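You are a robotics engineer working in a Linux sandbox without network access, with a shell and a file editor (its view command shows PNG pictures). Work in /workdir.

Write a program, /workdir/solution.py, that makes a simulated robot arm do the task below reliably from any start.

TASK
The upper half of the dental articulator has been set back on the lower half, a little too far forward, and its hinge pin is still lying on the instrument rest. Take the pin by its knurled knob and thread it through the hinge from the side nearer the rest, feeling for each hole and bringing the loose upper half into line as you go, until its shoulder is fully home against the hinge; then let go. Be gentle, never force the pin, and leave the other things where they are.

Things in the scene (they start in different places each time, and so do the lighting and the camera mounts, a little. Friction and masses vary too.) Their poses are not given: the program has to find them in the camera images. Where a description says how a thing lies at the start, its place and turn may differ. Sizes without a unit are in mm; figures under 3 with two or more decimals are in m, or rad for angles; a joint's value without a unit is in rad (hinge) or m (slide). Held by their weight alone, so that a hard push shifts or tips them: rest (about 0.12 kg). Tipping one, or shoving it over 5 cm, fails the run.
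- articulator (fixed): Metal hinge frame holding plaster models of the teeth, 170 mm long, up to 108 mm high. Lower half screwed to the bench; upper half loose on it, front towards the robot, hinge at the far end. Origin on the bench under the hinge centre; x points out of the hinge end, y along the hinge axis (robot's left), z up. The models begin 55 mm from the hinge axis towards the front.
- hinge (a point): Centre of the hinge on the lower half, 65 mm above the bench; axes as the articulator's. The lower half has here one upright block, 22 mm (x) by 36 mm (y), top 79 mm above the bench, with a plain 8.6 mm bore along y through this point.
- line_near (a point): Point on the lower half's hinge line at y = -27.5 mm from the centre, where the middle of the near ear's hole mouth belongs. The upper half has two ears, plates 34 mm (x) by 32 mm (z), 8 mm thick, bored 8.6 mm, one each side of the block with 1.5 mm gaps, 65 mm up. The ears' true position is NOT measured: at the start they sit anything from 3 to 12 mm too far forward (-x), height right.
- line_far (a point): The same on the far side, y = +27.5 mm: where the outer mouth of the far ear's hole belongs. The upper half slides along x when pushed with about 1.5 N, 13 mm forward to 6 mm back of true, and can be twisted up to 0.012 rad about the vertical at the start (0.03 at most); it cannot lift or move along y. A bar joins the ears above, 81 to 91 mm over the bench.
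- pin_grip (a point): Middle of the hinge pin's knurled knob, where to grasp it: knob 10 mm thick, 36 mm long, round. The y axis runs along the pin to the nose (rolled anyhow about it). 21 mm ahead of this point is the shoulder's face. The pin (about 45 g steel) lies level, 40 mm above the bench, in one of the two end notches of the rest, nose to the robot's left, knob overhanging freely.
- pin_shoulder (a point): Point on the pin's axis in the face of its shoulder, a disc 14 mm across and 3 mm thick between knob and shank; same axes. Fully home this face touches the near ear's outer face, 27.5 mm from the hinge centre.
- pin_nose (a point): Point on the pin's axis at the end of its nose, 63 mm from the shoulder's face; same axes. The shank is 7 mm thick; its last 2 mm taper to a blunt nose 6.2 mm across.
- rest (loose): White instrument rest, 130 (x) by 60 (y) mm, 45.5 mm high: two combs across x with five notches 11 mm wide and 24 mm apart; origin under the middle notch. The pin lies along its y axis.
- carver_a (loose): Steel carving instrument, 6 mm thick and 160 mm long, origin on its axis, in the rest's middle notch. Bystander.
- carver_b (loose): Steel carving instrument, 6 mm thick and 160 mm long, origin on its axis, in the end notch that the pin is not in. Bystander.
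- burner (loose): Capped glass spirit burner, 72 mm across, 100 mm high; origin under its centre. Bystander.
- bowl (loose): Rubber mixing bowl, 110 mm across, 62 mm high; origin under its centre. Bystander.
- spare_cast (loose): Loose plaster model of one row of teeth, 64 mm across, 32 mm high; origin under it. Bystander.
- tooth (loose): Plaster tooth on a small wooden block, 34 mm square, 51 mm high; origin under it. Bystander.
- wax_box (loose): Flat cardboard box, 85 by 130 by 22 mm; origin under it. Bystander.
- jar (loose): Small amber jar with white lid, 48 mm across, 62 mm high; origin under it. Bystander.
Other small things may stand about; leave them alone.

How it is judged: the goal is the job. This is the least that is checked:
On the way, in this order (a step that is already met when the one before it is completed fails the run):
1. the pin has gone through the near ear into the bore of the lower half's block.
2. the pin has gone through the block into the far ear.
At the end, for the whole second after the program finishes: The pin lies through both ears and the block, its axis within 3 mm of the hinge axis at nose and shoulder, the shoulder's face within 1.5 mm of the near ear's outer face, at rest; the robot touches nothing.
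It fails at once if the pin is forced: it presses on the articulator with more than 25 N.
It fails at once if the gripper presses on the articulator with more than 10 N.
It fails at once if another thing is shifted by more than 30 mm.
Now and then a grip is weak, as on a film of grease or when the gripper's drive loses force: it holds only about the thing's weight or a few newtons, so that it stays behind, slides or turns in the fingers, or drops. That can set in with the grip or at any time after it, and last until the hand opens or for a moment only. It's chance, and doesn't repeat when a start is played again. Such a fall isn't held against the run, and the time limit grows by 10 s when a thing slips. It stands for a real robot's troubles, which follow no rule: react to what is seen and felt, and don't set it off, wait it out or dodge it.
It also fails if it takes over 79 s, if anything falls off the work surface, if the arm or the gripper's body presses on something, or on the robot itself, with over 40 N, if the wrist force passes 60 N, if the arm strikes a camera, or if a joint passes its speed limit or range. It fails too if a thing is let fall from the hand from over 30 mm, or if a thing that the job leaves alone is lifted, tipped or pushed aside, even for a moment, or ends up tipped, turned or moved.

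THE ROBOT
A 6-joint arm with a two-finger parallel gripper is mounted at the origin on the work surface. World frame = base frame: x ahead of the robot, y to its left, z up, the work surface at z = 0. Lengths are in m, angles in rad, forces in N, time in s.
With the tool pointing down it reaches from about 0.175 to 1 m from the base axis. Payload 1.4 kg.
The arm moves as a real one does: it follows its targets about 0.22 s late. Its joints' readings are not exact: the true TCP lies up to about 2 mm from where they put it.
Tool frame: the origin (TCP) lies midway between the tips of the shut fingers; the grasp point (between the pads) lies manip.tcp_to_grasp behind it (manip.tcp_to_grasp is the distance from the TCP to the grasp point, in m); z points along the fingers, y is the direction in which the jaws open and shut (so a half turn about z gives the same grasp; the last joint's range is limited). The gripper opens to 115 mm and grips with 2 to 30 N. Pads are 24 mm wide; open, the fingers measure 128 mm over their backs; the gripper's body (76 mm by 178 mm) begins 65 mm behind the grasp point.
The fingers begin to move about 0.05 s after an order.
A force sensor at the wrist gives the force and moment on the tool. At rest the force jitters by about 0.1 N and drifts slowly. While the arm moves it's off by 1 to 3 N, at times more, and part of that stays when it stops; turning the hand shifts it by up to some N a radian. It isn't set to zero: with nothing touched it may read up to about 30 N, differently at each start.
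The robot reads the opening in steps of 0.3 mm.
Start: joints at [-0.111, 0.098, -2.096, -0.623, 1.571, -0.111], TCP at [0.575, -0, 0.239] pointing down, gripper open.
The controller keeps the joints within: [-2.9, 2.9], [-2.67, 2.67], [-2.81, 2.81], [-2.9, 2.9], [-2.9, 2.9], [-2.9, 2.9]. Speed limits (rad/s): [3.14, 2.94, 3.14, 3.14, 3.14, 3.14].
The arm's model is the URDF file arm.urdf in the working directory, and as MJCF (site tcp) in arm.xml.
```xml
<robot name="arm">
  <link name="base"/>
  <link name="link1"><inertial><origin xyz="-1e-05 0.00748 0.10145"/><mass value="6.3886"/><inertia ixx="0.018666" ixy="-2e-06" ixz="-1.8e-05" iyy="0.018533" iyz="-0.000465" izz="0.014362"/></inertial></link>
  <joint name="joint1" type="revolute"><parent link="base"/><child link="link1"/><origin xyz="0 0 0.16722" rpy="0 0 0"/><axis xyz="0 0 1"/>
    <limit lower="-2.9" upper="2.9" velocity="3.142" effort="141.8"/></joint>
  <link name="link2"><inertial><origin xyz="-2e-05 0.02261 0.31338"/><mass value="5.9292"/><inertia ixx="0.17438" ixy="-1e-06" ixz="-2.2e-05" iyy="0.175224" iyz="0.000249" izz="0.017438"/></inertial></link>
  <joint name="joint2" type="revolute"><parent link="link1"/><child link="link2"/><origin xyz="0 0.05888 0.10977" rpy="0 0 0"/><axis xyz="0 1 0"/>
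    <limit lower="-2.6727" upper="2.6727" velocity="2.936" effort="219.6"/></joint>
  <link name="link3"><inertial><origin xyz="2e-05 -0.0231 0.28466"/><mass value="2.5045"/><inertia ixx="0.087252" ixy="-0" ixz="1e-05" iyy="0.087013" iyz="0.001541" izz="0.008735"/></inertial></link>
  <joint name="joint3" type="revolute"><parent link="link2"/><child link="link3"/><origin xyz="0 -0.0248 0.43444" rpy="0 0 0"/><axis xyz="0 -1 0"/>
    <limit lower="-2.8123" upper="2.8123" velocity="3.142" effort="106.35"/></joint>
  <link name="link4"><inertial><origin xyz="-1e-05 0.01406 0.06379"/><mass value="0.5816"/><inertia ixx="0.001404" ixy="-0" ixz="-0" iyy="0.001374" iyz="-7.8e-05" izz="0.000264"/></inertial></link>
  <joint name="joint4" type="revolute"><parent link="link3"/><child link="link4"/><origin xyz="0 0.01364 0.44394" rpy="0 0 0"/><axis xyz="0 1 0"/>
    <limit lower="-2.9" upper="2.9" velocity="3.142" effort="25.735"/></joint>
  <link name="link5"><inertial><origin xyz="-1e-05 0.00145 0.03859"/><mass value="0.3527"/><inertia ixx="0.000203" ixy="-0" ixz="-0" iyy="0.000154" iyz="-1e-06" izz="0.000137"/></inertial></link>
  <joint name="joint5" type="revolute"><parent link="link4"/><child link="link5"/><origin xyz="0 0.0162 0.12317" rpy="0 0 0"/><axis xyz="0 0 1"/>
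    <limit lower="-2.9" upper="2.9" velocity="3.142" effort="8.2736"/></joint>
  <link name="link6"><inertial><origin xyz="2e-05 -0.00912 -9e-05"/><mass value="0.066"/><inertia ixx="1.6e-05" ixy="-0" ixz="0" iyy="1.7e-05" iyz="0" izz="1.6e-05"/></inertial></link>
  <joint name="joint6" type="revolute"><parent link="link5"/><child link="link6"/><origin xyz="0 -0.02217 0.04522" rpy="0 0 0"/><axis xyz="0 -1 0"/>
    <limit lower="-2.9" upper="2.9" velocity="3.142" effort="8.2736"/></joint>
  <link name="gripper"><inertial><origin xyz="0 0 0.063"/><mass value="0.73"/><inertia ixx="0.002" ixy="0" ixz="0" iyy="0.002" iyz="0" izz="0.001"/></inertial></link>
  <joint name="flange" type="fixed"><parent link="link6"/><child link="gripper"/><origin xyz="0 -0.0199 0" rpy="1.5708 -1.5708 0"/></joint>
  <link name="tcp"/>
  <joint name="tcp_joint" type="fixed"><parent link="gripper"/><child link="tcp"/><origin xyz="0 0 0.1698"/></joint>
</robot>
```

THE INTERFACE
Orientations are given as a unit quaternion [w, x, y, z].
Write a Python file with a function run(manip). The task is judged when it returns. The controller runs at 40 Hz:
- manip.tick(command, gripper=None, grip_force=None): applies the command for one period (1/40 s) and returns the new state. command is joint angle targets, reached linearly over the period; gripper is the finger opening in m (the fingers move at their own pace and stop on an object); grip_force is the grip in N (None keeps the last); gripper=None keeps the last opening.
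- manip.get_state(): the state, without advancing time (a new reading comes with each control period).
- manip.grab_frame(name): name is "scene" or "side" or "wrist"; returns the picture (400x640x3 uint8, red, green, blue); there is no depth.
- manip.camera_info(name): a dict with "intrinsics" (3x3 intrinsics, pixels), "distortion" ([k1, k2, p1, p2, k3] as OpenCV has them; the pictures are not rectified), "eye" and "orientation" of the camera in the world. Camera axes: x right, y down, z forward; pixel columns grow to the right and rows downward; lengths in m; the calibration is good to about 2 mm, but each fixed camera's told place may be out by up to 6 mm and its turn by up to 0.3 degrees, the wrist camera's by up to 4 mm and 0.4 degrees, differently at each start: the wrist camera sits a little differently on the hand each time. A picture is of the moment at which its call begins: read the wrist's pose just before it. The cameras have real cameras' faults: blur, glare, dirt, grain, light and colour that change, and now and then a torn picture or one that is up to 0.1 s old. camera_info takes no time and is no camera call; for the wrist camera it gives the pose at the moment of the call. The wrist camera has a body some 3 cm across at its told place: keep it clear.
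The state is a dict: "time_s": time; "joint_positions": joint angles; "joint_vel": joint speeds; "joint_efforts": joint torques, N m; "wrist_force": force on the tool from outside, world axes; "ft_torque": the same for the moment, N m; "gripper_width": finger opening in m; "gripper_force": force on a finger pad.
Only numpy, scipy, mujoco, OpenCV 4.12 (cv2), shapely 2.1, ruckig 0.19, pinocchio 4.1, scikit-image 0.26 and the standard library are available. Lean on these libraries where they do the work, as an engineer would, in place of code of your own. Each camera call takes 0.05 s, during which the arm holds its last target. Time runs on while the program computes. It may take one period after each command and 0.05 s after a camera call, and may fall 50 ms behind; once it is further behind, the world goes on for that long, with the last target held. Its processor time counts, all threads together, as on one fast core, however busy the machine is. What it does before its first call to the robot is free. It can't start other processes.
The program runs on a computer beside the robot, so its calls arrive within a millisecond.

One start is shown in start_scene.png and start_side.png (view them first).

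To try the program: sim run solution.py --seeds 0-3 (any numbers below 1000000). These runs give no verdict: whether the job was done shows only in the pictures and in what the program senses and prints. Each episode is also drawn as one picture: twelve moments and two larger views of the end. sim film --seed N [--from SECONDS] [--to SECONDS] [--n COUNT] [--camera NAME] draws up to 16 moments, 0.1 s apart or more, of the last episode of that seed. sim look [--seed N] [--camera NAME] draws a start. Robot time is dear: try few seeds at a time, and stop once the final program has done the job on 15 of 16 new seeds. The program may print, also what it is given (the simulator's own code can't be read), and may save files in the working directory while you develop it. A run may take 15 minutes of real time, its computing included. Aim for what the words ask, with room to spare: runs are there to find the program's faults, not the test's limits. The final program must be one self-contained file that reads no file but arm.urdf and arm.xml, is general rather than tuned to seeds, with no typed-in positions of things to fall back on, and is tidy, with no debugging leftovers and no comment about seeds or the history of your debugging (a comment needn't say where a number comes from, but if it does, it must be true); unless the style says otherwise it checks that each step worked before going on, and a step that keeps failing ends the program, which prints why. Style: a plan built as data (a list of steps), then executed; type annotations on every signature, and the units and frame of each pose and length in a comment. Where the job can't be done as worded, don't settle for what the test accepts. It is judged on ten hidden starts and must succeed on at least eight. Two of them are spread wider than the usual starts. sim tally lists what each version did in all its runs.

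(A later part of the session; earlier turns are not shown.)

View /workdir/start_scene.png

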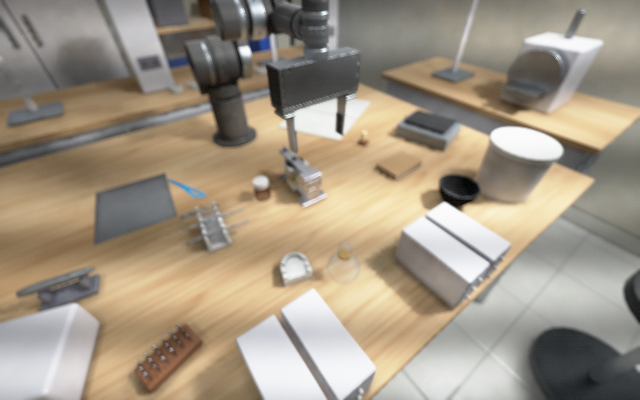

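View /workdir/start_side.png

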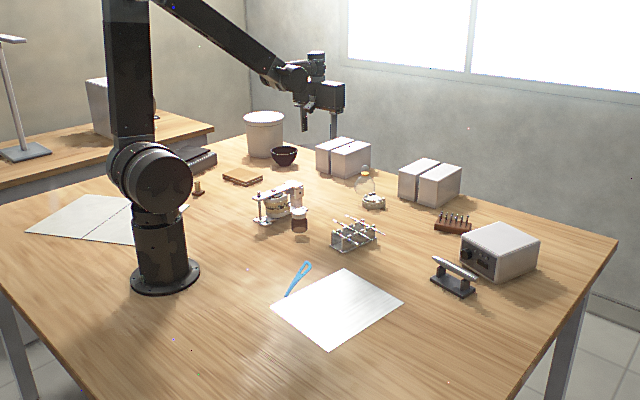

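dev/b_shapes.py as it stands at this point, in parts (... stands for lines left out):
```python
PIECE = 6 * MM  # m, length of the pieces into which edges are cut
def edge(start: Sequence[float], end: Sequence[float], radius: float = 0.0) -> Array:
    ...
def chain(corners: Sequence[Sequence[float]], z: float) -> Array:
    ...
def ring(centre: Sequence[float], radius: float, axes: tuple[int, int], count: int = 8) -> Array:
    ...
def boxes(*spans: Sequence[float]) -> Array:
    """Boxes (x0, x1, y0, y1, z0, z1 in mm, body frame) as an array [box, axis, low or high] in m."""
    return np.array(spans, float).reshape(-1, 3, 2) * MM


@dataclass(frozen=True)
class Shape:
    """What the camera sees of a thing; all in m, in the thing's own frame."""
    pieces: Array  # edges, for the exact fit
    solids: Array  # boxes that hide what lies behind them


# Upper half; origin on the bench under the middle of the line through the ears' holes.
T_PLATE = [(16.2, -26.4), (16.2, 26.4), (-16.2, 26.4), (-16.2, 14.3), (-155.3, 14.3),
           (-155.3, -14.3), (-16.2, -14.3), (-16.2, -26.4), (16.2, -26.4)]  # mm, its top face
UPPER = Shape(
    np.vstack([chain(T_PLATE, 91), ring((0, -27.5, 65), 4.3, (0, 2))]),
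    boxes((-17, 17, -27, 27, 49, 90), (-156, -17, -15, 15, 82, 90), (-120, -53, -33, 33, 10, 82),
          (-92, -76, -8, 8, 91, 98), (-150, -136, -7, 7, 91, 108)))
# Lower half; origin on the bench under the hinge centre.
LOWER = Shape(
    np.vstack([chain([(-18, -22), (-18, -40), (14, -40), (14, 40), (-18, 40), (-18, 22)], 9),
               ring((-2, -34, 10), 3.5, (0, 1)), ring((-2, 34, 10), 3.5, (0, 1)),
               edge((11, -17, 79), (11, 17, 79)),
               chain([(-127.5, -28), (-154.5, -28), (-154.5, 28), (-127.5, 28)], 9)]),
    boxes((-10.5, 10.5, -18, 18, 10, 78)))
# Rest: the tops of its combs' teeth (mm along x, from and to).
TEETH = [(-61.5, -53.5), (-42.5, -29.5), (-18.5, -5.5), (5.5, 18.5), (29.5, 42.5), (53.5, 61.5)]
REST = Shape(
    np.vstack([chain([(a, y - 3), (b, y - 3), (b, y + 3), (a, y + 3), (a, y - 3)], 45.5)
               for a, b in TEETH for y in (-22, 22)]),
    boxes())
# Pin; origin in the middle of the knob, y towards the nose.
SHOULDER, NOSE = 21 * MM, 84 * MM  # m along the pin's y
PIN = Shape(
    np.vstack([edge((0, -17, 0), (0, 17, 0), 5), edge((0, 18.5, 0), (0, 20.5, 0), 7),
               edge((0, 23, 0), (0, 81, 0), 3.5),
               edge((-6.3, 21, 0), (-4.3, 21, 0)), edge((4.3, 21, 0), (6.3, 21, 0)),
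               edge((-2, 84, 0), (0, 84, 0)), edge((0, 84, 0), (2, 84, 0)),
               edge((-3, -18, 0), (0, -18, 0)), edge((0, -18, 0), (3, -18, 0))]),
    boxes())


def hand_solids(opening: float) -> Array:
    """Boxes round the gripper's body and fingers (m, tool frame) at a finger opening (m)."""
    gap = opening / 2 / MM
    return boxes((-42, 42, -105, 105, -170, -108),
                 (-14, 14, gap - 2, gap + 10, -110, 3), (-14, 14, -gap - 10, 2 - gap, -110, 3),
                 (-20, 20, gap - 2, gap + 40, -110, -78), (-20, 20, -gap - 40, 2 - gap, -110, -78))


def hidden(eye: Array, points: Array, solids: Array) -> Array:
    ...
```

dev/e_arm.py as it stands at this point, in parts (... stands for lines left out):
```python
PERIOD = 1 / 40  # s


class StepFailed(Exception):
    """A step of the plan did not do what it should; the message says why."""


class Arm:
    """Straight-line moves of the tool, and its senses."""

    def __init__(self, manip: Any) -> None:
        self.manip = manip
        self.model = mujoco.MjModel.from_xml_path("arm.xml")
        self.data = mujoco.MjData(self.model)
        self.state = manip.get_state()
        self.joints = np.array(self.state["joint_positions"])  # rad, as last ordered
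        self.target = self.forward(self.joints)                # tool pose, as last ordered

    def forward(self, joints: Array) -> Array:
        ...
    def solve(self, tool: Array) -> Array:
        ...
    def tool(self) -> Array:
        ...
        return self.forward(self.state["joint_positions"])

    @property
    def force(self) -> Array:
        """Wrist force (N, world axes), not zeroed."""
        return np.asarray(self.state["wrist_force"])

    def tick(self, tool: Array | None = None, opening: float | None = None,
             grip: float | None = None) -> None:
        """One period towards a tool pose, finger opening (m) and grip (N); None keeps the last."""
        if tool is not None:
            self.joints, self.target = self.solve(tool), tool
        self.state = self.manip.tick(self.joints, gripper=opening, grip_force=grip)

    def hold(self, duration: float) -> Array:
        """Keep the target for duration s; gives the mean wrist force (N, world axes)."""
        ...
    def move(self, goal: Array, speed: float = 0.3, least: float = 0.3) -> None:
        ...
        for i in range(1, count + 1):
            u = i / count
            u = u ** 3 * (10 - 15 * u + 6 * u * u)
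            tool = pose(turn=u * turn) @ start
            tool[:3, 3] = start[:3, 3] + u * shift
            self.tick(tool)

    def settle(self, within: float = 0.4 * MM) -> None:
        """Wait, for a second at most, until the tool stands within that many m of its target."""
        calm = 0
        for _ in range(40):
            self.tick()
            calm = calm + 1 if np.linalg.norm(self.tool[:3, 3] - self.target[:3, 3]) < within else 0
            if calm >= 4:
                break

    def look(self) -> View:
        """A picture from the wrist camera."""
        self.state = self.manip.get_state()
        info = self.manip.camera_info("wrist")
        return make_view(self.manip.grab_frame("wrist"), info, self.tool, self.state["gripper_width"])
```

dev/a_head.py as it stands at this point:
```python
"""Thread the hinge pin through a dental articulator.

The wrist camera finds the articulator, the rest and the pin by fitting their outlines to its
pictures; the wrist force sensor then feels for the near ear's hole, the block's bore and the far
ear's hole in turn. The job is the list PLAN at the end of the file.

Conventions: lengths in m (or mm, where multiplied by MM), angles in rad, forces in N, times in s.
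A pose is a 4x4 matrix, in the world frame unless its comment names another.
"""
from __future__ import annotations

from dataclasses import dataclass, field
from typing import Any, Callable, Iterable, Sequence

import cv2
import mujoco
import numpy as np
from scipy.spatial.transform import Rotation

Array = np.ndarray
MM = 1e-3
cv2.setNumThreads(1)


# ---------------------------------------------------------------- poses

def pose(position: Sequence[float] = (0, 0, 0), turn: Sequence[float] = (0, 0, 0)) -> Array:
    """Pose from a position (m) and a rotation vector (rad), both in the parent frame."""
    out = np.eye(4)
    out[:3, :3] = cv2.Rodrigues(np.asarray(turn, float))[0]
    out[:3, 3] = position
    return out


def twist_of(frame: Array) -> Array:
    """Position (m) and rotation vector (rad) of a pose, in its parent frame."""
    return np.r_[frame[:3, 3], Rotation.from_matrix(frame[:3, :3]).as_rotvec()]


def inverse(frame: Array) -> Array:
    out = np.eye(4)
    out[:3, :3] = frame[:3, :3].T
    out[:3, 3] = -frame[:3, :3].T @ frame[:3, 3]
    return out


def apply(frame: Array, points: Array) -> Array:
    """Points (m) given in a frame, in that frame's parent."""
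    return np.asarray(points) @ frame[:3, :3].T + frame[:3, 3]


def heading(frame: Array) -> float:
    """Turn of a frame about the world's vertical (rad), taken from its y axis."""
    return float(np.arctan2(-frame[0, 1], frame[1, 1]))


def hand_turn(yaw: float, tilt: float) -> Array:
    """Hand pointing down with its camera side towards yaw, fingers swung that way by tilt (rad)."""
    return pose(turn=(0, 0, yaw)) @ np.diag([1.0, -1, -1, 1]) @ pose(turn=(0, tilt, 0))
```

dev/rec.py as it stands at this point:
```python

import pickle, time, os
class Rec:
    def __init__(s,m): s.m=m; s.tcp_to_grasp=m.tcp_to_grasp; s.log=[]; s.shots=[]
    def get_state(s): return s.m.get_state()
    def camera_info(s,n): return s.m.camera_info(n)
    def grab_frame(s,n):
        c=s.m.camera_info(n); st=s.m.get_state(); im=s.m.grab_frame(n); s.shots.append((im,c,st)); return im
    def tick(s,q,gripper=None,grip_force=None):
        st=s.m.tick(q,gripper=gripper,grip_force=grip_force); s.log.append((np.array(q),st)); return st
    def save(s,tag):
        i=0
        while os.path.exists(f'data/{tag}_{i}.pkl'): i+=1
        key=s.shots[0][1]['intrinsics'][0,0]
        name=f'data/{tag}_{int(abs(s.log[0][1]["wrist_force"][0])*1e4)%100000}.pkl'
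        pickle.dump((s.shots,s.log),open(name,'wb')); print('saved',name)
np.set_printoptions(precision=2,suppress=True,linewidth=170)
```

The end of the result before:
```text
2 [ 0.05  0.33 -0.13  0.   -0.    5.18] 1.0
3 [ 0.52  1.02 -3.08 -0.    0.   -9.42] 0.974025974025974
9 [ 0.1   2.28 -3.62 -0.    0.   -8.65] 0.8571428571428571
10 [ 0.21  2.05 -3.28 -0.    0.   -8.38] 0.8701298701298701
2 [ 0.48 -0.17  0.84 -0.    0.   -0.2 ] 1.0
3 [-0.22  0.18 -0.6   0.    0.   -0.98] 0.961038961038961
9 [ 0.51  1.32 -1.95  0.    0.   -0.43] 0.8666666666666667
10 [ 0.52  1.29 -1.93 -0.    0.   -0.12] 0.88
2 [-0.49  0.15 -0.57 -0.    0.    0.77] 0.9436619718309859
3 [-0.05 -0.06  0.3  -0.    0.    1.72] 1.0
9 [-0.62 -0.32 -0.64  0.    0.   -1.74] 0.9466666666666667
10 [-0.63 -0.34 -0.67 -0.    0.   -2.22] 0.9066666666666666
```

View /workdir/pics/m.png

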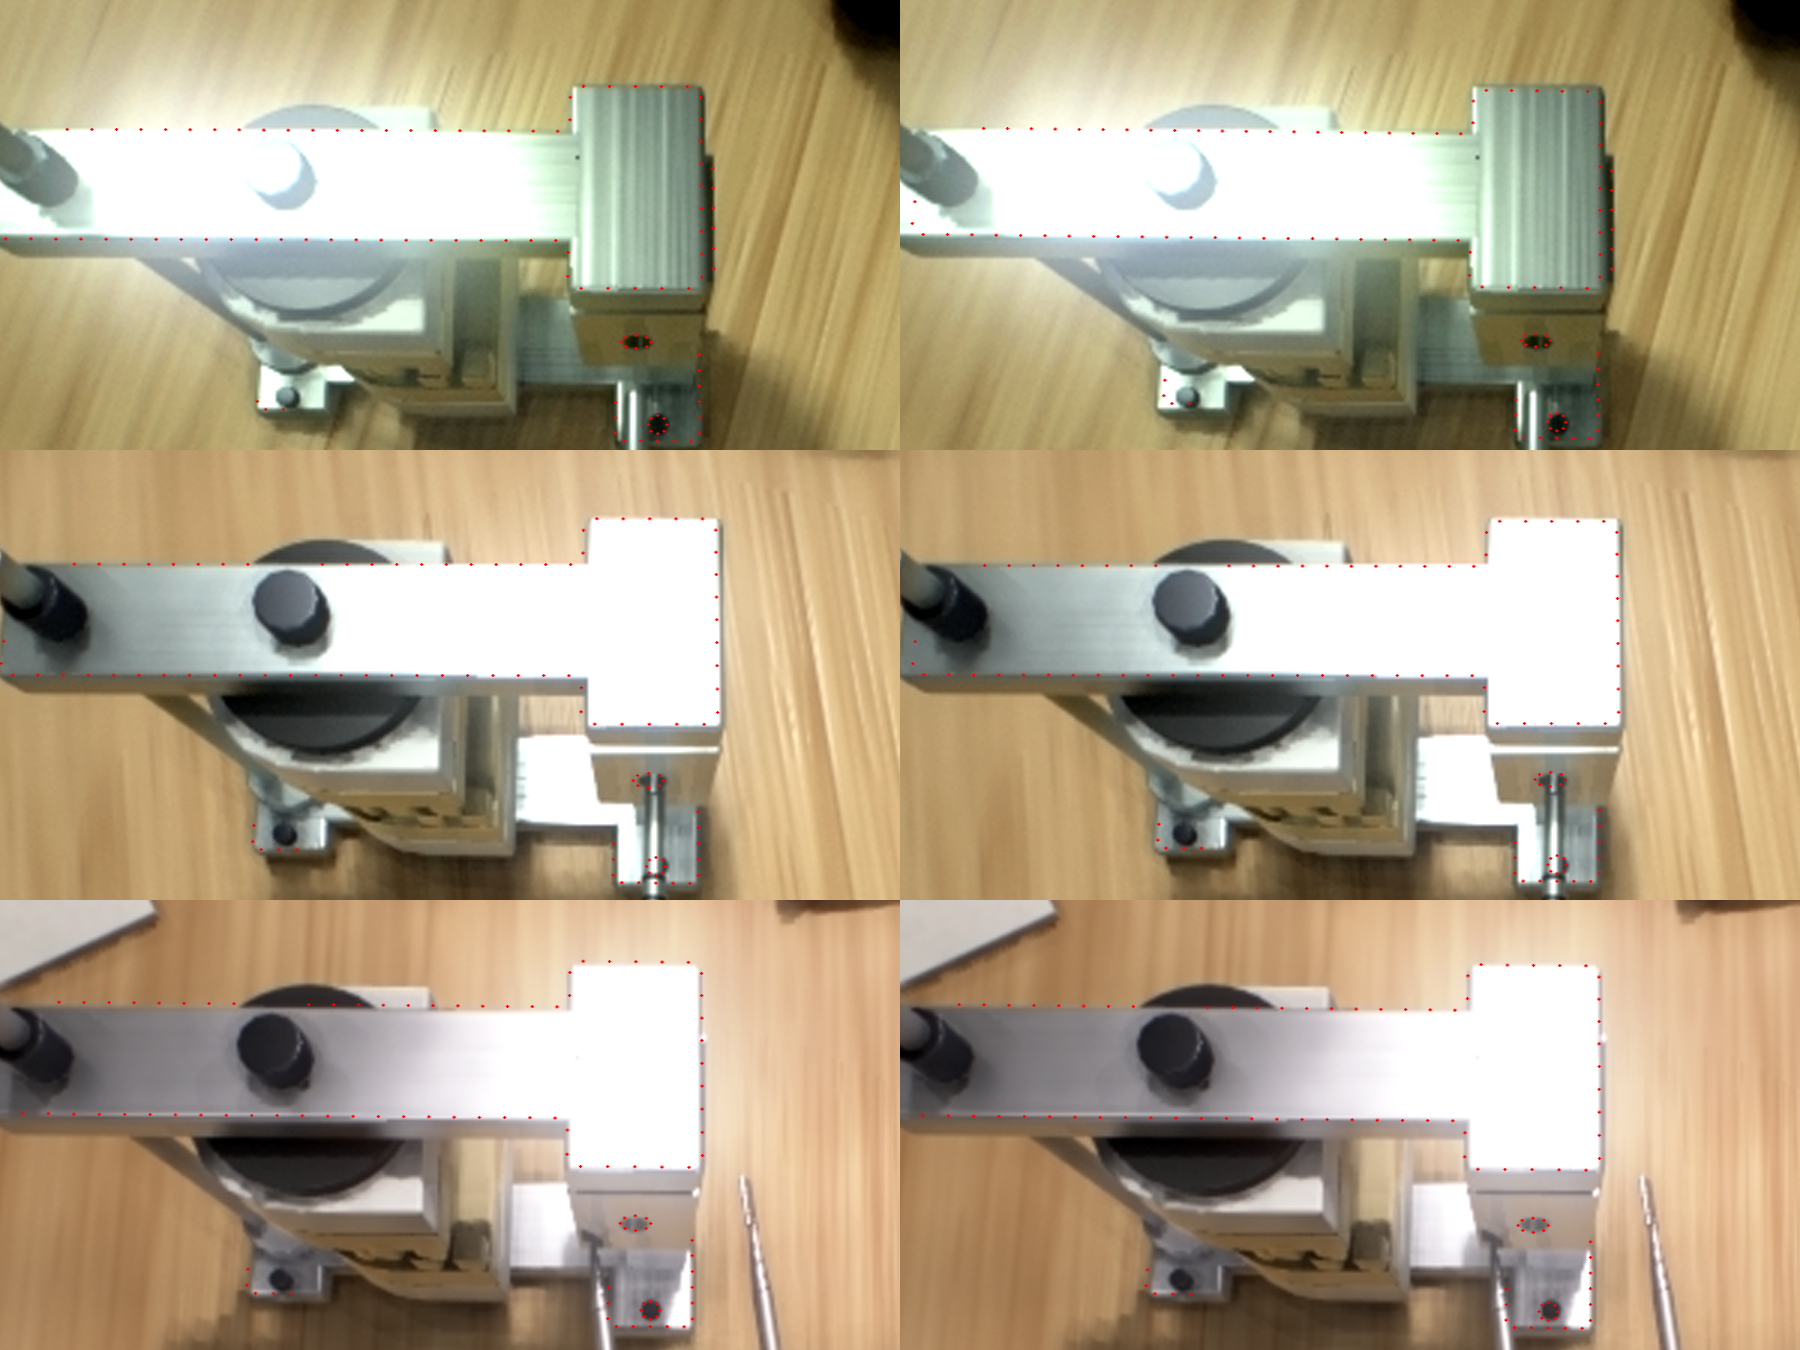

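```bash
cd /workdir; python - <<'E'
s=open('dev/b_shapes.py').read()
s=s.replace("edge((-2, 84, 0), (0, 84, 0)), edge((0, 84, 0), (2, 84, 0))","edge((-2, 84, 2.5), (0, 84, 2.5)), edge((0, 84, 2.5), (2, 84, 2.5))")
s=s.replace('''edge((0, -18, 0), (3, -18, 0))]),
    boxes())''','''edge((0, -18, 0), (3, -18, 0))]),
    boxes((-3, 3, 23, 81, -0.5, 0.5)))''')
open('dev/b_shapes.py','w').write(s)
s=open('dev/e_arm.py').read()
s=s.replace('''class Arm:''','''class GripLost(StepFailed):
    """The pin has slid, turned or dropped in the fingers."""


def eased(duration: float) -> Array:
    """Share of a smooth move of duration s that is done after each period."""
    u = np.linspace(0, 1, int(duration / PERIOD) + 1)[1:]
    return u ** 3 * (10 - 15 * u + 6 * u * u)


class Arm:''').replace('"""Straight-line moves of the tool, and its senses."""','"""Moves of the tool, and its senses."""')
a=s.index('    def solve'); b=s.index('    @property\n    def tool')
s=s[:a]+'''    def solve(self, tool: Array) -> Array | None:
        """Joint angles (rad) for a tool pose, in the arm's present posture; None if out of reach."""
        joints, jacobian = self.joints.copy(), np.zeros((6, 6))
        for _ in range(40):
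            now = self.forward(joints)
            turn = Rotation.from_matrix(tool[:3, :3] @ now[:3, :3].T).as_rotvec()
            error = np.r_[tool[:3, 3] - now[:3, 3], turn]
            if np.abs(error).max() < 1e-5:
                joints[5] = (joints[5] + np.pi) % (2 * np.pi) - np.pi
                return joints if (np.abs(joints) < self.model.jnt_range[:, 1] - 0.02).all() else None
            mujoco.mj_comPos(self.model, self.data)
            mujoco.mj_jacSite(self.model, self.data, jacobian[:3], jacobian[3:], 0)
            step = np.linalg.solve(jacobian.T @ jacobian + 1e-6 * np.eye(6), jacobian.T @ error)
            joints += step / max(1.0, 3 * np.abs(step).max())
        return None

    def joints_for(self, tool: Array) -> Array:
        """Joint angles (rad) for a tool pose that has to be reached."""
        joints = self.solve(tool)
        if joints is None:
            raise StepFailed("a pose is out of the arm's reach")
        return joints

'''+s[b:]
s=s.replace("self.joints, self.target = self.solve(tool), tool","self.joints, self.target = self.joints_for(tool), tool")
a=s.index('    def move'); b=s.index('    def settle')
s=s[:a]+'''    def swing(self, goal: Array) -> None:
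        """Quick move through free space to a tool pose, all joints turning together."""
        start, change = self.joints, self.joints_for(goal) - self.joints
        way = np.linalg.norm(goal[:3, 3] - self.target[:3, 3])
        turn = np.abs(change).max()
        for share in eased(max(0.5, way / 0.3, turn / 1.1, np.sqrt(turn))):
            self.joints = start + share * change
            self.tick()
        self.target = goal

    def move(self, goal: Array, speed: float = 0.12, limit: float = np.inf) -> bool:
        """Straight move to a tool pose at a mean speed (m/s).

        It stops and gives False if the wrist force changes by more than limit N."""
        start, zero = self.target, self.force
        shift = goal[:3, 3] - start[:3, 3]
        turn = Rotation.from_matrix(goal[:3, :3] @ start[:3, :3].T).as_rotvec()
        shares = eased(max(0.35, np.linalg.norm(shift) / speed, np.linalg.norm(turn) / 0.6))
        for share in np.r_[shares, np.ones(10 if np.isfinite(limit) else 0)]:
            tool = pose(turn=share * turn) @ start
            tool[:3, 3] = start[:3, 3] + share * shift
            self.tick(tool)
            if np.linalg.norm(self.force - zero) > limit:
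                self.tick(self.tool)
                return False
        return True

    def rise(self, height: float) -> None:
        """Go straight up, if need be, until the tool is height m above the bench."""
        if self.target[2, 3] < height:
            self.move(pose((0, 0, height - self.target[2, 3])) @ self.target)

    def fingers(self, opening: float, grip: float | None = None) -> None:
        """Order a finger opening (m) and grip (N), and wait until the fingers stand still."""
        self.tick(opening=opening, grip=grip)
        self.hold(0.15)
        for _ in range(20):
            before = self.opening
            self.hold(0.075)
            if abs(self.opening - before) < 0.4 * MM:
                break

'''+s[b:]
s=s.replace('''    def tick(self''','''    @property
    def opening(self) -> float:
        """Finger opening (m)."""
        return float(self.state["gripper_width"])

    def tick(self''').replace('self.tool, self.state["gripper_width"])','self.tool, self.opening)')
s=s.replace('''        """A picture from the wrist camera."""
        self.state''','''        """A picture from the wrist camera, taken once the arm has settled."""
        self.settle()
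        self.state''')
open('dev/e_arm.py','w').write(s)
E
cat > dev/f_job.py <<'E'

# ---------------------------------------------------------------- the job

FIXED = (0.0,) * 6
WIDE_OPEN, HALF_OPEN = 0.115, 0.030  # m between the fingers
GRIP = 30.0                          # N
KNOB_WIDTHS = (8.3 * MM, 11 * MM)    # m, openings at which the fingers are on the knob
CARRY_HEIGHT = 0.115                 # m of the tool above the bench, clear of the things on it
PIN_HEIGHT, HINGE_HEIGHT = 40 * MM, 65 * MM  # m above the bench: in the rest, and in the hinge
NEAR_FACE = -27.5 * MM               # m along the articulator's y

# The nose's place at the hinge is an "aim": (x, depth, z) in m, in the articulator's axes, from
# the point where the hinge line meets the near ear's outer face. These are depths:
STAND_OFF, IN_EAR, BLOCK_FACE, IN_BLOCK = -14 * MM, 7 * MM, 9.5 * MM, 42 * MM
FAR_FACE, IN_FAR_EAR, HOME = 47 * MM, 55 * MM, 63 * MM
PLAY = 0.8 * MM                      # m by which the pin can move sideways in a hole
CREEP, CRUISE = 0.005, 0.012         # m/s along the hinge: close to a face, and elsewhere
TOUCH, DRAG_LIMIT = 3.0, 6.0         # N: what counts as contact; the most for moving the upper half

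# Where to feel for each hole in turn: (x, z) in mm from where it is expected.
EAR_TRIES = [(0, 0), (0, 1.6), (0, -1.6), (1.5, 0.8), (-1.5, 0.8), (1.5, -0.8), (-1.5, -0.8),
             (0, 3.2), (0, -3.2)]
BLOCK_TRIES = [(0, 0), (1.3, 0), (-1.3, 0), (0, 1), (0, -1), (2.6, 0), (-2.6, 0)]
FAR_TRIES = [(0, 0), (-2, 0), (2, 0), (-2, 0), (0, 1), (0, -1)]


def level(frame: Array, height: float) -> Array:
    """A pose with the place and heading of frame, upright and at a height (m, world)."""
    return pose((*frame[:2, 3], height), (0, 0, heading(frame)))


def shank_ends_early(view: View, mount: Array, pin: Array) -> bool:
    """Whether the shank is seen to end short of where a pin at that pose would have its nose."""
    along = np.arange(30, 86.6, 0.4) * MM
    strip = np.array([[(x * MM, y, 2.5 * MM) for y in along] for x in (-2, -1, 0, 1, 2)])
    profile = sample(view.layers, view.pixels(apply(inverse(view.camera @ mount) @ pin, strip))).mean(0)
    slope = np.linalg.norm(profile[4:] - profile[:-4], axis=1)
    at_nose = along[2:-2] > NOSE - 1.3 * MM
    return bool(slope[~at_nose].max() > max(0.2, 1.2 * slope[at_nose].max()))


class Job:
    """The steps of the plan, and what they have found out so far."""

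    def __init__(self, manip: Any) -> None:
        self.arm = Arm(manip)
        self.pad_depth = float(manip.tcp_to_grasp)  # m from the fingertips to the grasp point
        self.mount = np.eye(4)           # the wrist camera's true pose in its told frame
        self.overviews: list[View] = []
        self.rough_upper = np.eye(4)     # poses as the overviews show them
        self.rough_rest = np.eye(4)
        self.bench = 0.0                 # m, the bench's height as the arm's joints put it
        self.lower = Body(LOWER, np.eye(4), FIXED)
        self.upper = Body(UPPER, np.eye(4), FIXED, parent=self.lower)
        self.pin = np.eye(4)             # the pin's pose where it lies
        self.in_rest = True
        self.last_seen = np.zeros(3)     # m, world: about where the pin left the fingers
        self.held = np.eye(4)            # the pin's pose in the tool frame
        self.aim = np.zeros(3)           # m, the nose's target at the hinge
        self.zero = np.zeros(3)          # N, world axes: the wrist force with nothing touched

    # ---- finding things

    def survey(self) -> None:
        """Find the articulator and the rest roughly, from high above."""
        arm = self.arm
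        self.overviews.append(arm.look())
        arm.tick(opening=6 * MM)  # the fingers then hide other parts of the bench
        arm.rise(CARRY_HEIGHT)
        arm.swing(pose((0.37, -0.06 + 0.06 * (len(self.overviews) - 1), 0.29)) @ hand_turn(0, 0.3))
        self.overviews.append(arm.look())
        arm.tick(opening=WIDE_OPEN)
        found = [search(self.overviews, self.mount, stencil, (0.2, -0.6), (0.85, 0.5),
                        np.arange(-1.02, 1.03, 0.06), 3 * MM)
                 for stencil in (UPPER_STENCIL, REST_STENCIL)]
        (self.rough_upper, upper_score), (self.rough_rest, rest_score) = found
        if upper_score < 0.6 or rest_score < 0.45:
            raise StepFailed("the articulator and the rest are not both to be seen")

    def measure_articulator(self) -> None:
        """Fit both halves, and the camera's mount, to pictures from behind and from the near side."""
        views = list(self.overviews)
        for position, yaw, tilt in (((0.015, 0, 0.155), 0, -0.25),  # m, rad; articulator's frame
                                    ((-0.03, -0.075, 0.135), np.pi / 2, 0.7)):
            self.arm.swing(self.rough_upper @ pose(position) @ hand_turn(yaw, tilt))
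            views.append(self.arm.look())
        centre = self.rough_upper[:2, 3]
        start, _ = search(views[-2:], self.mount, UPPER_STENCIL, centre - (0.21, 0.17),
                          centre + (0.12, 0.17),
                          heading(self.rough_upper) + np.arange(-0.1, 0.11, 0.025), 1.5 * MM)
        upper = Body(UPPER, start, (5 * MM, 5 * MM, 1 * MM, 0.002, 0.002, 0.05))
        mount = fit([(view, [upper]) for view in views], np.eye(4), MOUNT_SLACK)
        fits = []
        for forward in (4 * MM, 7.5 * MM, 11 * MM):
            top = Body(UPPER, upper.pose, upper.slack)
            base = Body(LOWER, pose((forward, 0, 0)), (4 * MM, 0.3 * MM, 0, 0, 0, 0.007), parent=top)
            fitted = fit([(view, [top, base]) for view in views], mount, MOUNT_SLACK, (3, 2, 1.5, 1.5))
            fits.append((base, fitted))
        lower, mount = max(fits, key=lambda item: item[0].support)
        if min(lower.support, lower.parent.support) < 0.6:
            raise StepFailed("the articulator's outline does not fit the pictures")
        self.mount, self.bench = mount, float(lower.parent.pose[2, 3])
        self.lower.pose = level(lower.parent.pose @ lower.pose, self.bench)
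        self.upper.pose = inverse(lower.pose)

    def find_pin(self) -> None:
        """Find the pin: in the rest if it is still there, else on the bench."""
        self.arm.tick(opening=WIDE_OPEN)
        self.arm.rise(CARRY_HEIGHT)
        if self.in_rest:
            self.find_pin_in_rest()
        else:
            self.find_loose_pin()

    def find_pin_in_rest(self) -> None:
        """Fit the rest and the pin in its notch to a picture from just above."""
        spot = self.rough_rest @ pose((0, -0.045, 0.105))
        self.arm.swing(self.reachable(spot, hand_turn(np.pi / 2, 0.4)))
        view, centre = self.arm.look(), self.rough_rest[:2, 3]
        start, score = search([view], self.mount, COMB_STENCIL, centre - 0.13, centre + 0.13,
                              heading(self.rough_rest) + np.arange(-0.21, 0.22, 0.03), 1.25 * MM)
        rest = Body(REST, level(start, self.bench), (2 * MM, 2 * MM, 1 * MM, 0, 0, 0.02))
        fit([(view, [rest])], self.mount, FIXED, (3, 2, 1.5, 1.5))
        if score < 0.6 or rest.support < 0.7:
            raise StepFailed("the rest's outline does not fit the picture")
        self.rough_rest = level(rest.pose, 0)
        start, score = search([view], self.mount, PIN_IN_REST_STENCIL, centre - 0.14, centre + 0.14,
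                              heading(rest.pose) + np.arange(-0.09, 0.1, 0.03), 1.25 * MM)
        pin = Body(PIN, level(start, rest.pose[2, 3] + PIN_HEIGHT), (2 * MM, 2 * MM, 0, 0, 0, 0.03))
        fit([(view, [pin])], self.mount, FIXED, (3, 2, 1.5, 1.5))
        x, y, _ = apply(inverse(rest.pose), pin.pose[:3, 3])
        if score < 0.6 or pin.support < 0.5 or abs(abs(x) - 48 * MM) > 6 * MM or y > -0.04:
            self.in_rest = not self.last_seen.any()
            raise StepFailed("the pin is not in an end notch of the rest")
        self.pin = level(pin.pose, self.bench + PIN_HEIGHT)

    def find_loose_pin(self) -> None:
        """Search the bench round the place where the pin left the fingers."""
        arm, centre, views = self.arm, self.last_seen[:2], []
        arm.rise(0.14)
        for side in (-0.04, 0.04):
            arm.swing(pose((max(centre[0], 0.42) + side, centre[1] - 0.12, 0.15))
                      @ hand_turn(1.2, 0.3))
            views.append(arm.look())
        start, score = search(views, self.mount, PIN_ON_BENCH_STENCIL, centre - 0.24, centre + 0.24,
                              np.arange(-np.pi, np.pi, 0.06), 2 * MM)
        if score < 0.6:
            raise StepFailed("the pin is nowhere to be seen on the bench")
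        # It lies on its shoulder and its nose.
        pin = Body(PIN, level(start, self.bench + 8.2 * MM) @ pose(turn=(-0.057, 0, 0)),
                   (2 * MM, 2 * MM, 0, 0, 0, 0.04))
        fit([(view, [pin]) for view in views], self.mount, FIXED, (3, 2, 1.5, 1.5))
        if pin.support < 0.5:
            raise StepFailed("the pin does not lie flat on the bench")
        self.pin = pin.pose

    # ---- holding the pin

    def reachable(self, frame: Array, hand: Array) -> Array:
        """The tool at pose hand in frame, leant about frame's y only as far as the last joint needs."""
        for lean in (0, 0.1, -0.1, 0.2, -0.2, 0.3, -0.3, 0.4, -0.4, 0.5, -0.5):
            tool = frame @ pose(turn=(0, lean, 0)) @ hand
            joints = self.arm.solve(tool)
            if joints is not None and abs(joints[5]) < 2.85:
                return tool
        raise StepFailed("the hand cannot be turned to suit the pin")

    def grasp(self) -> None:
        """Close the fingers on the knob, the hand tilted so that the camera sees the nose aslant."""
        arm = self.arm
        tilt, depth = (0.4, self.pad_depth) if self.in_rest else (0.2, 5.5 * MM)
        hand = hand_turn(np.pi / 2, tilt) @ pose((0, 0, depth))  # the tool in the pin's frame
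        tool = self.reachable(self.pin, hand)
        arm.tick(opening=HALF_OPEN)
        if not self.in_rest:
            arm.swing(pose((0, 0, CARRY_HEIGHT)) @ tool)
        arm.move(pose((0, 0, 25 * MM)) @ tool)
        pin = Body(PIN, self.pin, (1 * MM, 1 * MM, 0, 0, 0, 0.01))
        fit([(arm.look(), [pin])], self.mount, FIXED, (3, 2, 1.5))
        if pin.support < 0.4:
            raise StepFailed("the pin is not where it was")
        tool = pin.pose @ inverse(self.pin) @ tool
        self.pin, self.last_seen = pin.pose, pin.pose[:3, 3]
        if not arm.move(tool, 0.025, limit=4.0):
            if self.in_rest or arm.tool[2, 3] > tool[2, 3] + 3 * MM:
                raise StepFailed("the fingers met something on the way down to the knob")
            arm.move(pose((0, 0, 0.7 * MM)) @ arm.target)
        arm.settle()
        arm.fingers(0.0, GRIP)
        if not KNOB_WIDTHS[0] < arm.opening < KNOB_WIDTHS[1]:
            raise StepFailed("the fingers did not close on the knob")
        if arm.state["gripper_force"] < GRIP / 2:
            raise StepFailed("the grip is weak")
        self.held = inverse(hand)
        self.held[::2, 3] = apply(inverse(arm.tool), self.pin[:3, 3])[::2]  # centred by the jaws

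    def check_grip(self, view: View) -> None:
        """Make sure that the pin still sits in the fingers as it did, and correct its sideways pose."""
        if not KNOB_WIDTHS[0] < view.opening < KNOB_WIDTHS[1]:
            raise GripLost("the fingers are no longer on the knob")
        pin = Body(PIN, self.held, (0.5 * MM, 0, 0, 0, 0, 0.004), in_hand=True)
        fit([(view, [pin])], self.mount, FIXED, (2, 1.5, 1.5))
        if pin.support < 0.35 or shank_ends_early(view, self.mount, view.hand @ pin.pose):
            raise GripLost("the pin has slipped in the fingers")
        self.held = pin.pose

    def lift(self) -> None:
        """Raise the pin a little and see that it has come along."""
        self.arm.move(pose((0, 0, 10 * MM)) @ self.arm.target)
        self.check_grip(self.arm.look())

    def carry(self) -> None:
        """Bring the pin over the things on the bench to just above its place before the near ear."""
        arm = self.arm
        self.in_rest = False
        self.aim = np.array([self.upper.pose[0, 3], STAND_OFF, 0])
        above = self.tool_at(self.aim)
        above[2, 3] = CARRY_HEIGHT
        arm.rise(CARRY_HEIGHT)
        arm.swing(above)
        self.check_grip(arm.look())

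    def open_and_rise(self) -> None:
        """Let go of whatever is between the fingers and lift the hand clear."""
        self.arm.fingers(HALF_OPEN, GRIP)
        self.arm.rise(CARRY_HEIGHT)

    def put_back(self) -> None:
        """Lower the pin to where it was picked up, and let go."""
        if self.arm.opening > KNOB_WIDTHS[0]:
            self.arm.move(pose((0, 0, -9.5 * MM)) @ self.arm.target, 0.02, limit=4.0)
        self.open_and_rise()

    def free_spot(self) -> Array:
        """The nearest place (m, world x and y) with bare bench for the hand and a pin along y."""
        cell = 5 * MM
        grid = np.dstack(np.meshgrid(np.arange(0.25, 0.8, cell), np.arange(-0.5, 0.4, cell), [0.0]))
        taken = plan_view(self.overviews, self.mount, grid)[..., 2] > 0.4
        crowding = cv2.blur(taken.astype(np.float32), (27, 41))
        cost = 20 * crowding + np.linalg.norm(grid - self.arm.target[:3, 3], axis=2)
        cost[(grid[..., 0] < 0.42) | (grid[..., 0] > 0.7)] = np.inf
        return grid[np.unravel_index(cost.argmin(), cost.shape)][:2]

    def lay_down(self) -> None:
        """Lay a slipping pin on bare bench, so that it can be taken afresh."""
        arm = self.arm
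        arm.rise(CARRY_HEIGHT)
        if arm.opening > 5 * MM:
            # The hand backs away as it sinks, which swings a hanging pin up level.
            end = pose((*(self.free_spot() - (0, 0.035)), self.bench + 8 * MM)) @ hand_turn(np.pi / 2, 0.35)
            arm.swing(pose((0, 0.08, CARRY_HEIGHT - end[2, 3])) @ end)
            arm.move(pose((0, 0.075, 0.08)) @ end)
            if not arm.move(end, 0.05, limit=4.0):
                arm.tick(grip=4.0)
                arm.move(end, 0.04, limit=15.0)
            arm.hold(0.2)
        self.last_seen = arm.last_holding[:3, 3]
        self.open_and_rise()

    # ---- threading

    def tool_at(self, aim: Array) -> Array:
        """Tool pose that puts the nose at an aim, the pin along the hinge line."""
        knob = pose(aim + (0, NEAR_FACE - NOSE, HINGE_HEIGHT))
        return self.lower.pose @ knob @ inverse(self.held)

    def nose(self) -> Array:
        """Where the joints put the nose, as an aim."""
        tip = apply(inverse(self.lower.pose) @ self.arm.tool @ self.held, (0, NOSE, 0))
        return tip - (0, NEAR_FACE, HINGE_HEIGHT)

    def load(self) -> Array:
        """Force on the pin (N, articulator's axes)."""
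        return (self.arm.force - self.zero) @ self.lower.pose[:3, :3]

    def glide(self, goal: Array, speed: float, limit: float) -> bool:
        """Move the nose straight to an aim at speed m/s; stop with False if resisted by limit N."""
        way = goal - self.aim
        length = float(np.linalg.norm(way))
        if length < 0.05 * MM:
            return True
        start, direction = self.aim, way / length
        for done in np.arange(0, length + 0.25 * speed, speed * PERIOD):
            self.aim = start + direction * min(done + speed * PERIOD, length)
            self.arm.tick(self.tool_at(self.aim))
            if -self.load() @ direction > limit:
                self.aim = self.aim + direction * ((self.nose() - self.aim) @ direction)
                self.arm.tick(self.tool_at(self.aim))
                return False
        return True

    def push(self, depth: float) -> bool:
        """Advance the nose to a depth (m), giving way to side forces; False if it is stopped."""
        faces = np.array([0, BLOCK_FACE, FAR_FACE, HOME])
        waited = 0.0
        while waited < 0.25:
            past = self.aim[1] - faces
            speed = CREEP if ((past > -1.5 * MM) & (past < 3.5 * MM)).any() else CRUISE
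            load = self.load()
            if -load[1] > TOUCH or np.linalg.norm(load) > 3 * TOUCH:
                self.aim[1] = min(self.aim[1], self.nose()[1])
                self.arm.tick(self.tool_at(self.aim))
                return False
            self.aim[::2] += (load - np.clip(load, -0.9, 0.9))[::2] * 0.6 * MM * PERIOD
            self.aim[1] = min(self.aim[1] + speed * PERIOD, depth)
            waited += PERIOD * (self.aim[1] >= depth)
            self.arm.tick(self.tool_at(self.aim))
        return True

    def feel_for(self, hole: str, face: float, tries: Sequence[Sequence[float]], depth: float) -> None:
        """Tap about a face (depth in m) at tries (mm) until the nose goes in and on to depth (m)."""
        centre = self.aim.copy()
        for x, z in tries:
            self.glide(np.array([centre[0] + x * MM, self.aim[1], centre[2] + z * MM]), CREEP, 4.0)
            if self.push(depth):
                return
            if self.aim[1] > face + 4 * MM:  # it is in: let the side forces ease, and go on
                self.arm.hold(0.3)
                self.zero = self.zero + self.lower.pose[:3, 1] * np.clip(self.load()[1], -2, 2)
                if self.push(depth):
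                    return
            self.glide(self.aim - (0, 2 * MM, 0), CRUISE, 3 * TOUCH)
            self.arm.hold(0.1)
            if -self.load()[1] > TOUCH / 2:  # clear of the face, so this is the sensor's drift
                self.zero = self.zero + self.lower.pose[:3, 1] * self.load()[1]
        raise StepFailed(f"the nose does not find {hole}")

    def line_up(self) -> None:
        """Hold the nose before the near ear, and correct the aim from a picture of both."""
        self.aim = np.array([self.upper.pose[0, 3], STAND_OFF, 0])
        self.arm.move(self.tool_at(self.aim), 0.06)
        view = self.arm.look()
        self.check_grip(view)
        self.lower.slack = (0.7 * MM, 0.7 * MM, 0, 0, 0, 0.002)
        self.upper.slack = (0.3 * MM, 0, 0, 0, 0, 0.005)
        pin = Body(PIN, self.held, FIXED, in_hand=True)
        fit([(view, [self.lower, self.upper, pin])], self.mount, FIXED, (3, 2, 1.5, 1.5))
        if self.upper.support < 0.5:
            raise StepFailed("the upper half is not where it was")
        self.aim[0] = apply(self.upper.pose, (0, NEAR_FACE, 0))[0]
        self.arm.move(self.tool_at(self.aim))
        self.zero = self.arm.hold(0.2)

    def enter_ear(self) -> None:
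        """Feel the nose into the near ear, stopping short of the block."""
        self.feel_for("the near ear's hole", 0, EAR_TRIES, IN_EAR)

    def see_upper(self) -> float:
        """Refit the upper half; gives how far (m, along x) it is from true."""
        self.lower.slack, self.upper.slack = FIXED, (3 * MM, 0, 0, 0, 0, 0.02)
        fit([(self.arm.look(), [self.upper])], self.mount, FIXED, (6, 4, 3, 2, 1.5))
        if self.upper.support < 0.5:
            raise GripLost("the upper half has not followed the pin")
        return float(self.upper.pose[0, 3])

    def align_upper(self) -> None:
        """Draw the upper half back with the nose until its ears straddle the hinge line evenly."""
        goal = 1.5 * PLAY
        for _ in range(3):
            before = self.aim[0]
            if not self.glide(np.array([goal, *self.aim[1:]]), 0.008, DRAG_LIMIT):
                raise StepFailed("the upper half does not slide")
            self.upper.pose[0, 3] = self.aim[0] - np.sign(goal - before) * 1.5 * PLAY
            error = self.see_upper()
            if error > -0.4 * MM:
                break
            goal -= error
        if abs(error) > 1.5 * MM:
            raise GripLost("the upper half has not followed the pin")
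        self.glide(np.array([0, *self.aim[1:]]), CREEP, DRAG_LIMIT)

    def enter_block(self) -> None:
        """Feel the nose into the block's bore and nearly through it."""
        self.feel_for("the block's bore", BLOCK_FACE, BLOCK_TRIES, IN_BLOCK)

    def enter_far_ear(self) -> None:
        """Feel the nose into the far ear; a try against the bore's wall also shifts the near ear."""
        self.feel_for("the far ear's hole", FAR_FACE, FAR_TRIES, IN_FAR_EAR)

    def push_home(self) -> None:
        """Advance until the shoulder is felt on the near ear; a weak grip slides up to it first."""
        if self.push(HOME + 5 * MM) or self.aim[1] < HOME - 1.5 * MM:
            self.push(HOME + 5 * MM)
        self.arm.hold(0.3)

    def let_go(self) -> None:
        """Open, lift the hand, and see that the shoulder is against the near ear."""
        self.arm.fingers(HALF_OPEN)
        self.arm.move(pose((0, 0, 25 * MM)) @ self.arm.target)
        view = self.arm.look()
        self.lower.slack, self.upper.slack = (0.3 * MM, 0.5 * MM, 0, 0, 0, 0), (1 * MM, 0, 0, 0, 0, 0.02)
        fit([(view, [self.lower, self.upper])], self.mount, FIXED, (3, 2, 1.5))
        pins = []
        for gap in np.arange(0, 10, 3) * MM:
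            place = pose((0, NEAR_FACE - SHOULDER - gap, HINGE_HEIGHT - PLAY))
            pins.append(Body(KNOB, place, (1 * MM, 3 * MM, 0, 0, 0, 0.01), parent=self.lower))
            fit([(view, pins[-1:])], self.mount, FIXED, (2, 1.5, 1.5))
        pin = max(pins, key=lambda body: body.support)
        self.gap = NEAR_FACE - SHOULDER - pin.pose[1, 3]
        print("gap", self.gap * 1e3, [(round(p.support, 2), round(p.pose[1, 3] * 1e3 + 48.5, 1)) for p in pins])
        self.arm.rise(CARRY_HEIGHT)

    def withdraw(self) -> None:
        """Draw the pin out of the hinge."""
        self.glide(np.array([self.aim[0], STAND_OFF, self.aim[2]]), 0.02, 4 * TOUCH)

    def start_over(self) -> None:
        """Draw the pin out and lay it down."""
        self.withdraw()
        self.lay_down()

    def stay(self) -> None:
        """Nothing to undo."""


# ---------------------------------------------------------------- the plan

@dataclass(frozen=True)
class Retry:
    """What to do after a failure, and the name of the step to go on from."""
    undo: Callable[[Job], None]
    resume: str


@dataclass(frozen=True)
class Step:
    name: str
    action: Callable[[Job], None]
    on_failure: Retry
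    on_slip: Retry | None = None  # if it differs from on_failure


ATTEMPTS = 3  # failures of one step that end the program
LOOK_AGAIN = Retry(Job.stay, "survey the bench")
AIM_AGAIN = Retry(Job.withdraw, "line up with the near ear")
TAKE_AFRESH = Retry(Job.start_over, "find the pin")

PLAN = [
    Step("survey the bench", Job.survey, LOOK_AGAIN),
    Step("measure the articulator", Job.measure_articulator, LOOK_AGAIN),
    Step("find the pin", Job.find_pin, Retry(Job.stay, "find the pin")),
    Step("grasp the knob", Job.grasp, Retry(Job.open_and_rise, "find the pin")),
    Step("lift the pin", Job.lift, Retry(Job.put_back, "find the pin")),
    Step("carry the pin to the hinge", Job.carry, Retry(Job.lay_down, "find the pin")),
    Step("line up with the near ear", Job.line_up, AIM_AGAIN, TAKE_AFRESH),
    Step("enter the near ear", Job.enter_ear, AIM_AGAIN, TAKE_AFRESH),
    Step("bring the upper half into line", Job.align_upper, AIM_AGAIN, TAKE_AFRESH),
    Step("pass through the block", Job.enter_block, AIM_AGAIN, TAKE_AFRESH),
    Step("enter the far ear", Job.enter_far_ear, AIM_AGAIN, TAKE_AFRESH),
    Step("push the pin home", Job.push_home, AIM_AGAIN),
    Step("let go", Job.let_go, AIM_AGAIN),
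]


def run(manip: Any) -> None:
    """Carry out PLAN, going back as each step says when it fails."""
    job = Job(manip)
    names = [step.name for step in PLAN]
    failures = dict.fromkeys(names, 0)
    index = 0
    while index < len(PLAN):
        step = PLAN[index]
        try:
            step.action(job)
            index += 1
        except StepFailed as failure:
            failures[step.name] += 1
            print(f"{job.arm.state['time_s']:.1f} s: could not {step.name}: {failure}")
            if failures[step.name] >= ATTEMPTS:
                print(f"Giving up after {ATTEMPTS} attempts.")
                return
            retry = step.on_slip if step.on_slip and isinstance(failure, GripLost) else step.on_failure
            retry.undo(job)
            index = names.index(retry.resume)
    print(f"{job.arm.state['time_s']:.1f} s: the pin is home.")
E
python - <<'E'
s=open('dev/b_shapes.py').read()
s=s.replace('''

def hand_solids''','''KNOB = Shape(PIN.pieces[PIN.pieces[:, 1] < SHOULDER - MM], boxes())  # what shows once it is home


def hand_solids''',1)
open('dev/b_shapes.py','w').write(s)
s=open('dev/e_arm.py').read()
s=s.replace('''# tool pose, as last ordered
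''','''# tool pose, as last ordered
        self.last_holding = self.target                        # tool pose when it last held something
''').replace('''gripper=opening, grip_force=grip)
''','''gripper=opening, grip_force=grip)
        if self.state["gripper_force"] > 0.5 and self.opening > 5 * MM:
            self.last_holding = self.tool
''')
open('dev/e_arm.py','w').write(s)
E
cat > dev/hook.py <<'E'
def instrument(extra=None):
    global PLAN
    def wrap(st):
        def act(j):
            j.arm.manip.marks.append((st.name,j.arm.state['time_s'],len(j.arm.manip.shots)))
            if extra: extra(j,st.name,'pre')
            try: st.action(j)
            finally:
                u=twist_of(j.upper.pose)*1e3
                print(f"  [{j.arm.state['time_s']:.1f}] {st.name[:22]:22} aim {j.aim*1e3} load {j.load() if j.zero.any() else ''} up x{u[0]:.2f} tw{u[5]:.1f} s{j.upper.support:.2f} bench {j.bench*1e3:.2f} held y{j.held[1,3]*1e3:.2f} n{apply(j.held,(0,NOSE,0))[1]*1e3:.2f} w{j.arm.opening*1e3:.1f}")
            if extra: extra(j,st.name,'post')
        return Step(st.name,act,st.on_failure,st.on_slip)
    PLAN=[wrap(s) for s in PLAN]
    gl,pu=Job.glide,Job.push
    def push(j,d):
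        r=pu(j,d)
        if not r: print('     stop at',j.aim*1e3,'load',j.load())
        return r
    Job.push=push
def walls(j):
    c=j.aim.copy(); out=[]
    for ax in (2,0):
        w=[]
        for sg in (1,-1):
            g=c.copy(); g[ax]+=sg*.003; j.glide(g,.002,3.5 if ax==0 else 2.); w.append(j.aim[ax]*1e3)
        out.append((round(np.mean(w),2),round(w[0]-w[1],2))); j.glide(c,.004,9)
    print('  WALLS z,x (centre,width)',out)
_run=run
def run(manip):
    r=Rec(manip); r.marks=[]; instrument(globals().get('EXTRA'))
    try: _run(r)
    finally: r.save(TAG)
E
sed -i "s/pickle.dump((s.shots,s.log),open(name,'wb'))/pickle.dump((s.shots,s.log),open(name,'wb')); pickle.dump(getattr(s,'marks',[]),open(name[:-4]+'.marks','wb'))/" dev/rec.py
cat > dev/build.sh <<'E'
cd /workdir; cat dev/a_head.py dev/b_shapes.py dev/c_vision.py dev/d_fit.py dev/e_arm.py dev/f_job.py > solution.py; cp solution.py dev/lib.py
for x in dev/x_*.py; do cat solution.py dev/rec.py dev/hook.py $x > dev/run_${x#dev/x_}; done
E
cat > dev/x_walls.py <<'E'
TAG='w'
def EXTRA(j,name,when):
    if name=='enter the far ear' and when=='post': walls(j)
E
echo "TAG='n'" > dev/x_plain.py
bash dev/build.sh; sim run dev/run_walls.py --seeds 1,13
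```

```text
seed 1: ran (40.48 s, 1.13 s of it while the program computed)
  peaks (forces smoothed over 0.04 s; joint_speed as a share of its limit): {'wrist_N': 5.39, 'joint_speed': 0.64}
  printed:
      [1.9] survey the bench       aim [0. 0. 0.] load  up x0.00 tw0.0 s0.00 bench 0.00 held y0.00 n84.00 w6.1
      [7.2] measure the articulato aim [0. 0. 0.] load  up x-9.63 tw0.4 s0.00 bench -0.58 held y0.00 n84.00 w115.0
      [9.4] find the pin           aim [0. 0. 0.] load  up x-9.63 tw0.4 s0.00 bench -0.58 held y0.00 n84.00 w115.0
      [13.0] grasp the knob         aim [0. 0. 0.] load  up x-9.63 tw0.4 s0.00 bench -0.58 held y-0.00 n-0.00 w9.4
      [13.8] lift the pin           aim [0. 0. 0.] load  up x-9.63 tw0.4 s0.00 bench -0.58 held y-0.50 n-0.62 w9.4
      [16.5] carry the pin to the h aim [ -9.63 -14.     0.  ] load  up x-9.63 tw0.4 s0.00 bench -0.58 held y-0.52 n-0.61 w9.4
      [18.8] line up with the near  aim [ -9.26 -14.     0.  ] load [0.07 0.02 0.13] up x-9.25 tw-0.5 s0.71 bench -0.58 held y-0.53 n-0.56 w9.4
      [21.4] enter the near ear     aim [-9.26  7.    0.  ] load [ 0.12  0.03 -0.23] up x-9.25 tw-0.5 s0.71 bench -0.58 held y-0.53 n-0.56 w9.4
      [24.3] bring the upper half i aim [0. 7. 0.] load [ 0.22 -0.06  0.06] up x0.08 tw-8.5 s0.55 bench -0.58 held y-0.53 n-0.56 w9.4
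      [28.1] pass through the block aim [ 0. 42.  0.] load [ 0.15  0.15 -0.11] up x0.08 tw-8.5 s0.55 bench -0.58 held y-0.53 n-0.56 w9.4
      [30.0] enter the far ear      aim [ 0. 55.  0.] load [ 0.18  0.03 -0.23] up x0.08 tw-8.5 s0.55 bench -0.58 held y-0.53 n-0.56 w9.4
      WALLS z,x (centre,width) [(np.float64(0.2), np.float64(1.98)), (np.float64(-0.51), np.float64(2.4))]
         stop at [-0.   62.39  0.03] load [-0.17 -3.76 -0.49]
      [37.3] push the pin home      aim [-0.   62.39  0.03] load [-0.13 -5.31 -0.89] up x0.08 tw-8.5 s0.55 bench -0.58 held y-0.53 n-0.56 w9.4
    gap 1.4775076842153887 [(0.88, np.float64(-1.5)), (0.88, np.float64(-1.6)), (0.69, np.float64(-6.0)), (0.56, np.float64(-9.0))]
      [39.2] let go                 aim [-0.   62.39  0.03] load [0.45 0.8  0.23] up x-0.79 tw-3.5 s0.97 bench -0.58 held y-0.53 n-0.56 w29.9
    39.2 s: the pin is home.
    saved data/w_14278.pkl
seed 13: ran (39.53 s, 1.15 s of it while the program computed)
  peaks (forces smoothed over 0.04 s; joint_speed as a share of its limit): {'wrist_N': 5.09, 'joint_speed': 0.63}
  printed:
      [1.9] survey the bench       aim [0. 0. 0.] load  up x0.00 tw0.0 s0.00 bench 0.00 held y0.00 n84.00 w6.1
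      [7.1] measure the articulato aim [0. 0. 0.] load  up x-5.37 tw4.6 s0.00 bench 1.68 held y0.00 n84.00 w115.0
      [9.2] find the pin           aim [0. 0. 0.] load  up x-5.37 tw4.6 s0.00 bench 1.68 held y0.00 n84.00 w115.0
      [12.7] grasp the knob         aim [0. 0. 0.] load  up x-5.37 tw4.6 s0.00 bench 1.68 held y-0.00 n-0.00 w9.4
      [13.4] lift the pin           aim [0. 0. 0.] load  up x-5.37 tw4.6 s0.00 bench 1.68 held y0.39 n0.47 w9.4
      [15.9] carry the pin to the h aim [ -5.37 -14.     0.  ] load  up x-5.37 tw4.6 s0.00 bench 1.68 held y0.49 n0.55 w9.4
      [18.1] line up with the near  aim [ -5.19 -14.     0.  ] load [ 0.15  0.08 -0.07] up x-5.43 tw8.4 s0.91 bench 1.68 held y0.52 n0.58 w9.4
      [20.7] enter the near ear     aim [-5.19  7.    0.  ] load [ 0.33 -0.28 -0.33] up x-5.43 tw8.4 s0.91 bench 1.68 held y0.52 n0.58 w9.4
      [23.3] bring the upper half i aim [0. 7. 0.] load [ 0.44  0.06 -0.46] up x0.07 tw3.2 s0.91 bench 1.68 held y0.52 n0.58 w9.4
      [27.0] pass through the block aim [ 0.09 42.   -0.  ] load [ 0.11  0.03 -0.19] up x0.07 tw3.2 s0.91 bench 1.68 held y0.52 n0.58 w9.4
      [28.9] enter the far ear      aim [ 0.09 55.   -0.  ] load [ 0.32 -0.16 -0.26] up x0.07 tw3.2 s0.91 bench 1.68 held y0.52 n0.58 w9.4
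      WALLS z,x (centre,width) [(np.float64(-0.01), np.float64(2.02)), (np.float64(0.08), np.float64(2.49))]
         stop at [ 0.09 63.06 -0.  ] load [ 0.03 -3.88  0.22]
      [36.7] push the pin home      aim [ 0.09 63.06 -0.  ] load [-0.04 -5.04  0.31] up x0.07 tw3.2 s0.91 bench 1.68 held y0.52 n0.58 w9.4
    gap 0.40460739627291853 [(0.94, np.float64(-0.3)), (1.0, np.float64(-0.4)), (0.62, np.float64(-6.0)), (0.62, np.float64(-9.0))]
      [38.2] let go                 aim [ 0.09 63.06 -0.  ] load [ 0.11 -0.04 -0.94] up x-0.85 tw2.5 s0.87 bench 1.68 held y0.52 n0.58 w29.9
    38.2 s: the pin is home.
    saved data/w_23419.pkl
seed 1 drawn, picture: /workdir/pics/film_10_1.png
seed 13 drawn, picture: /workdir/pics/film_10_13.png
2 run
```

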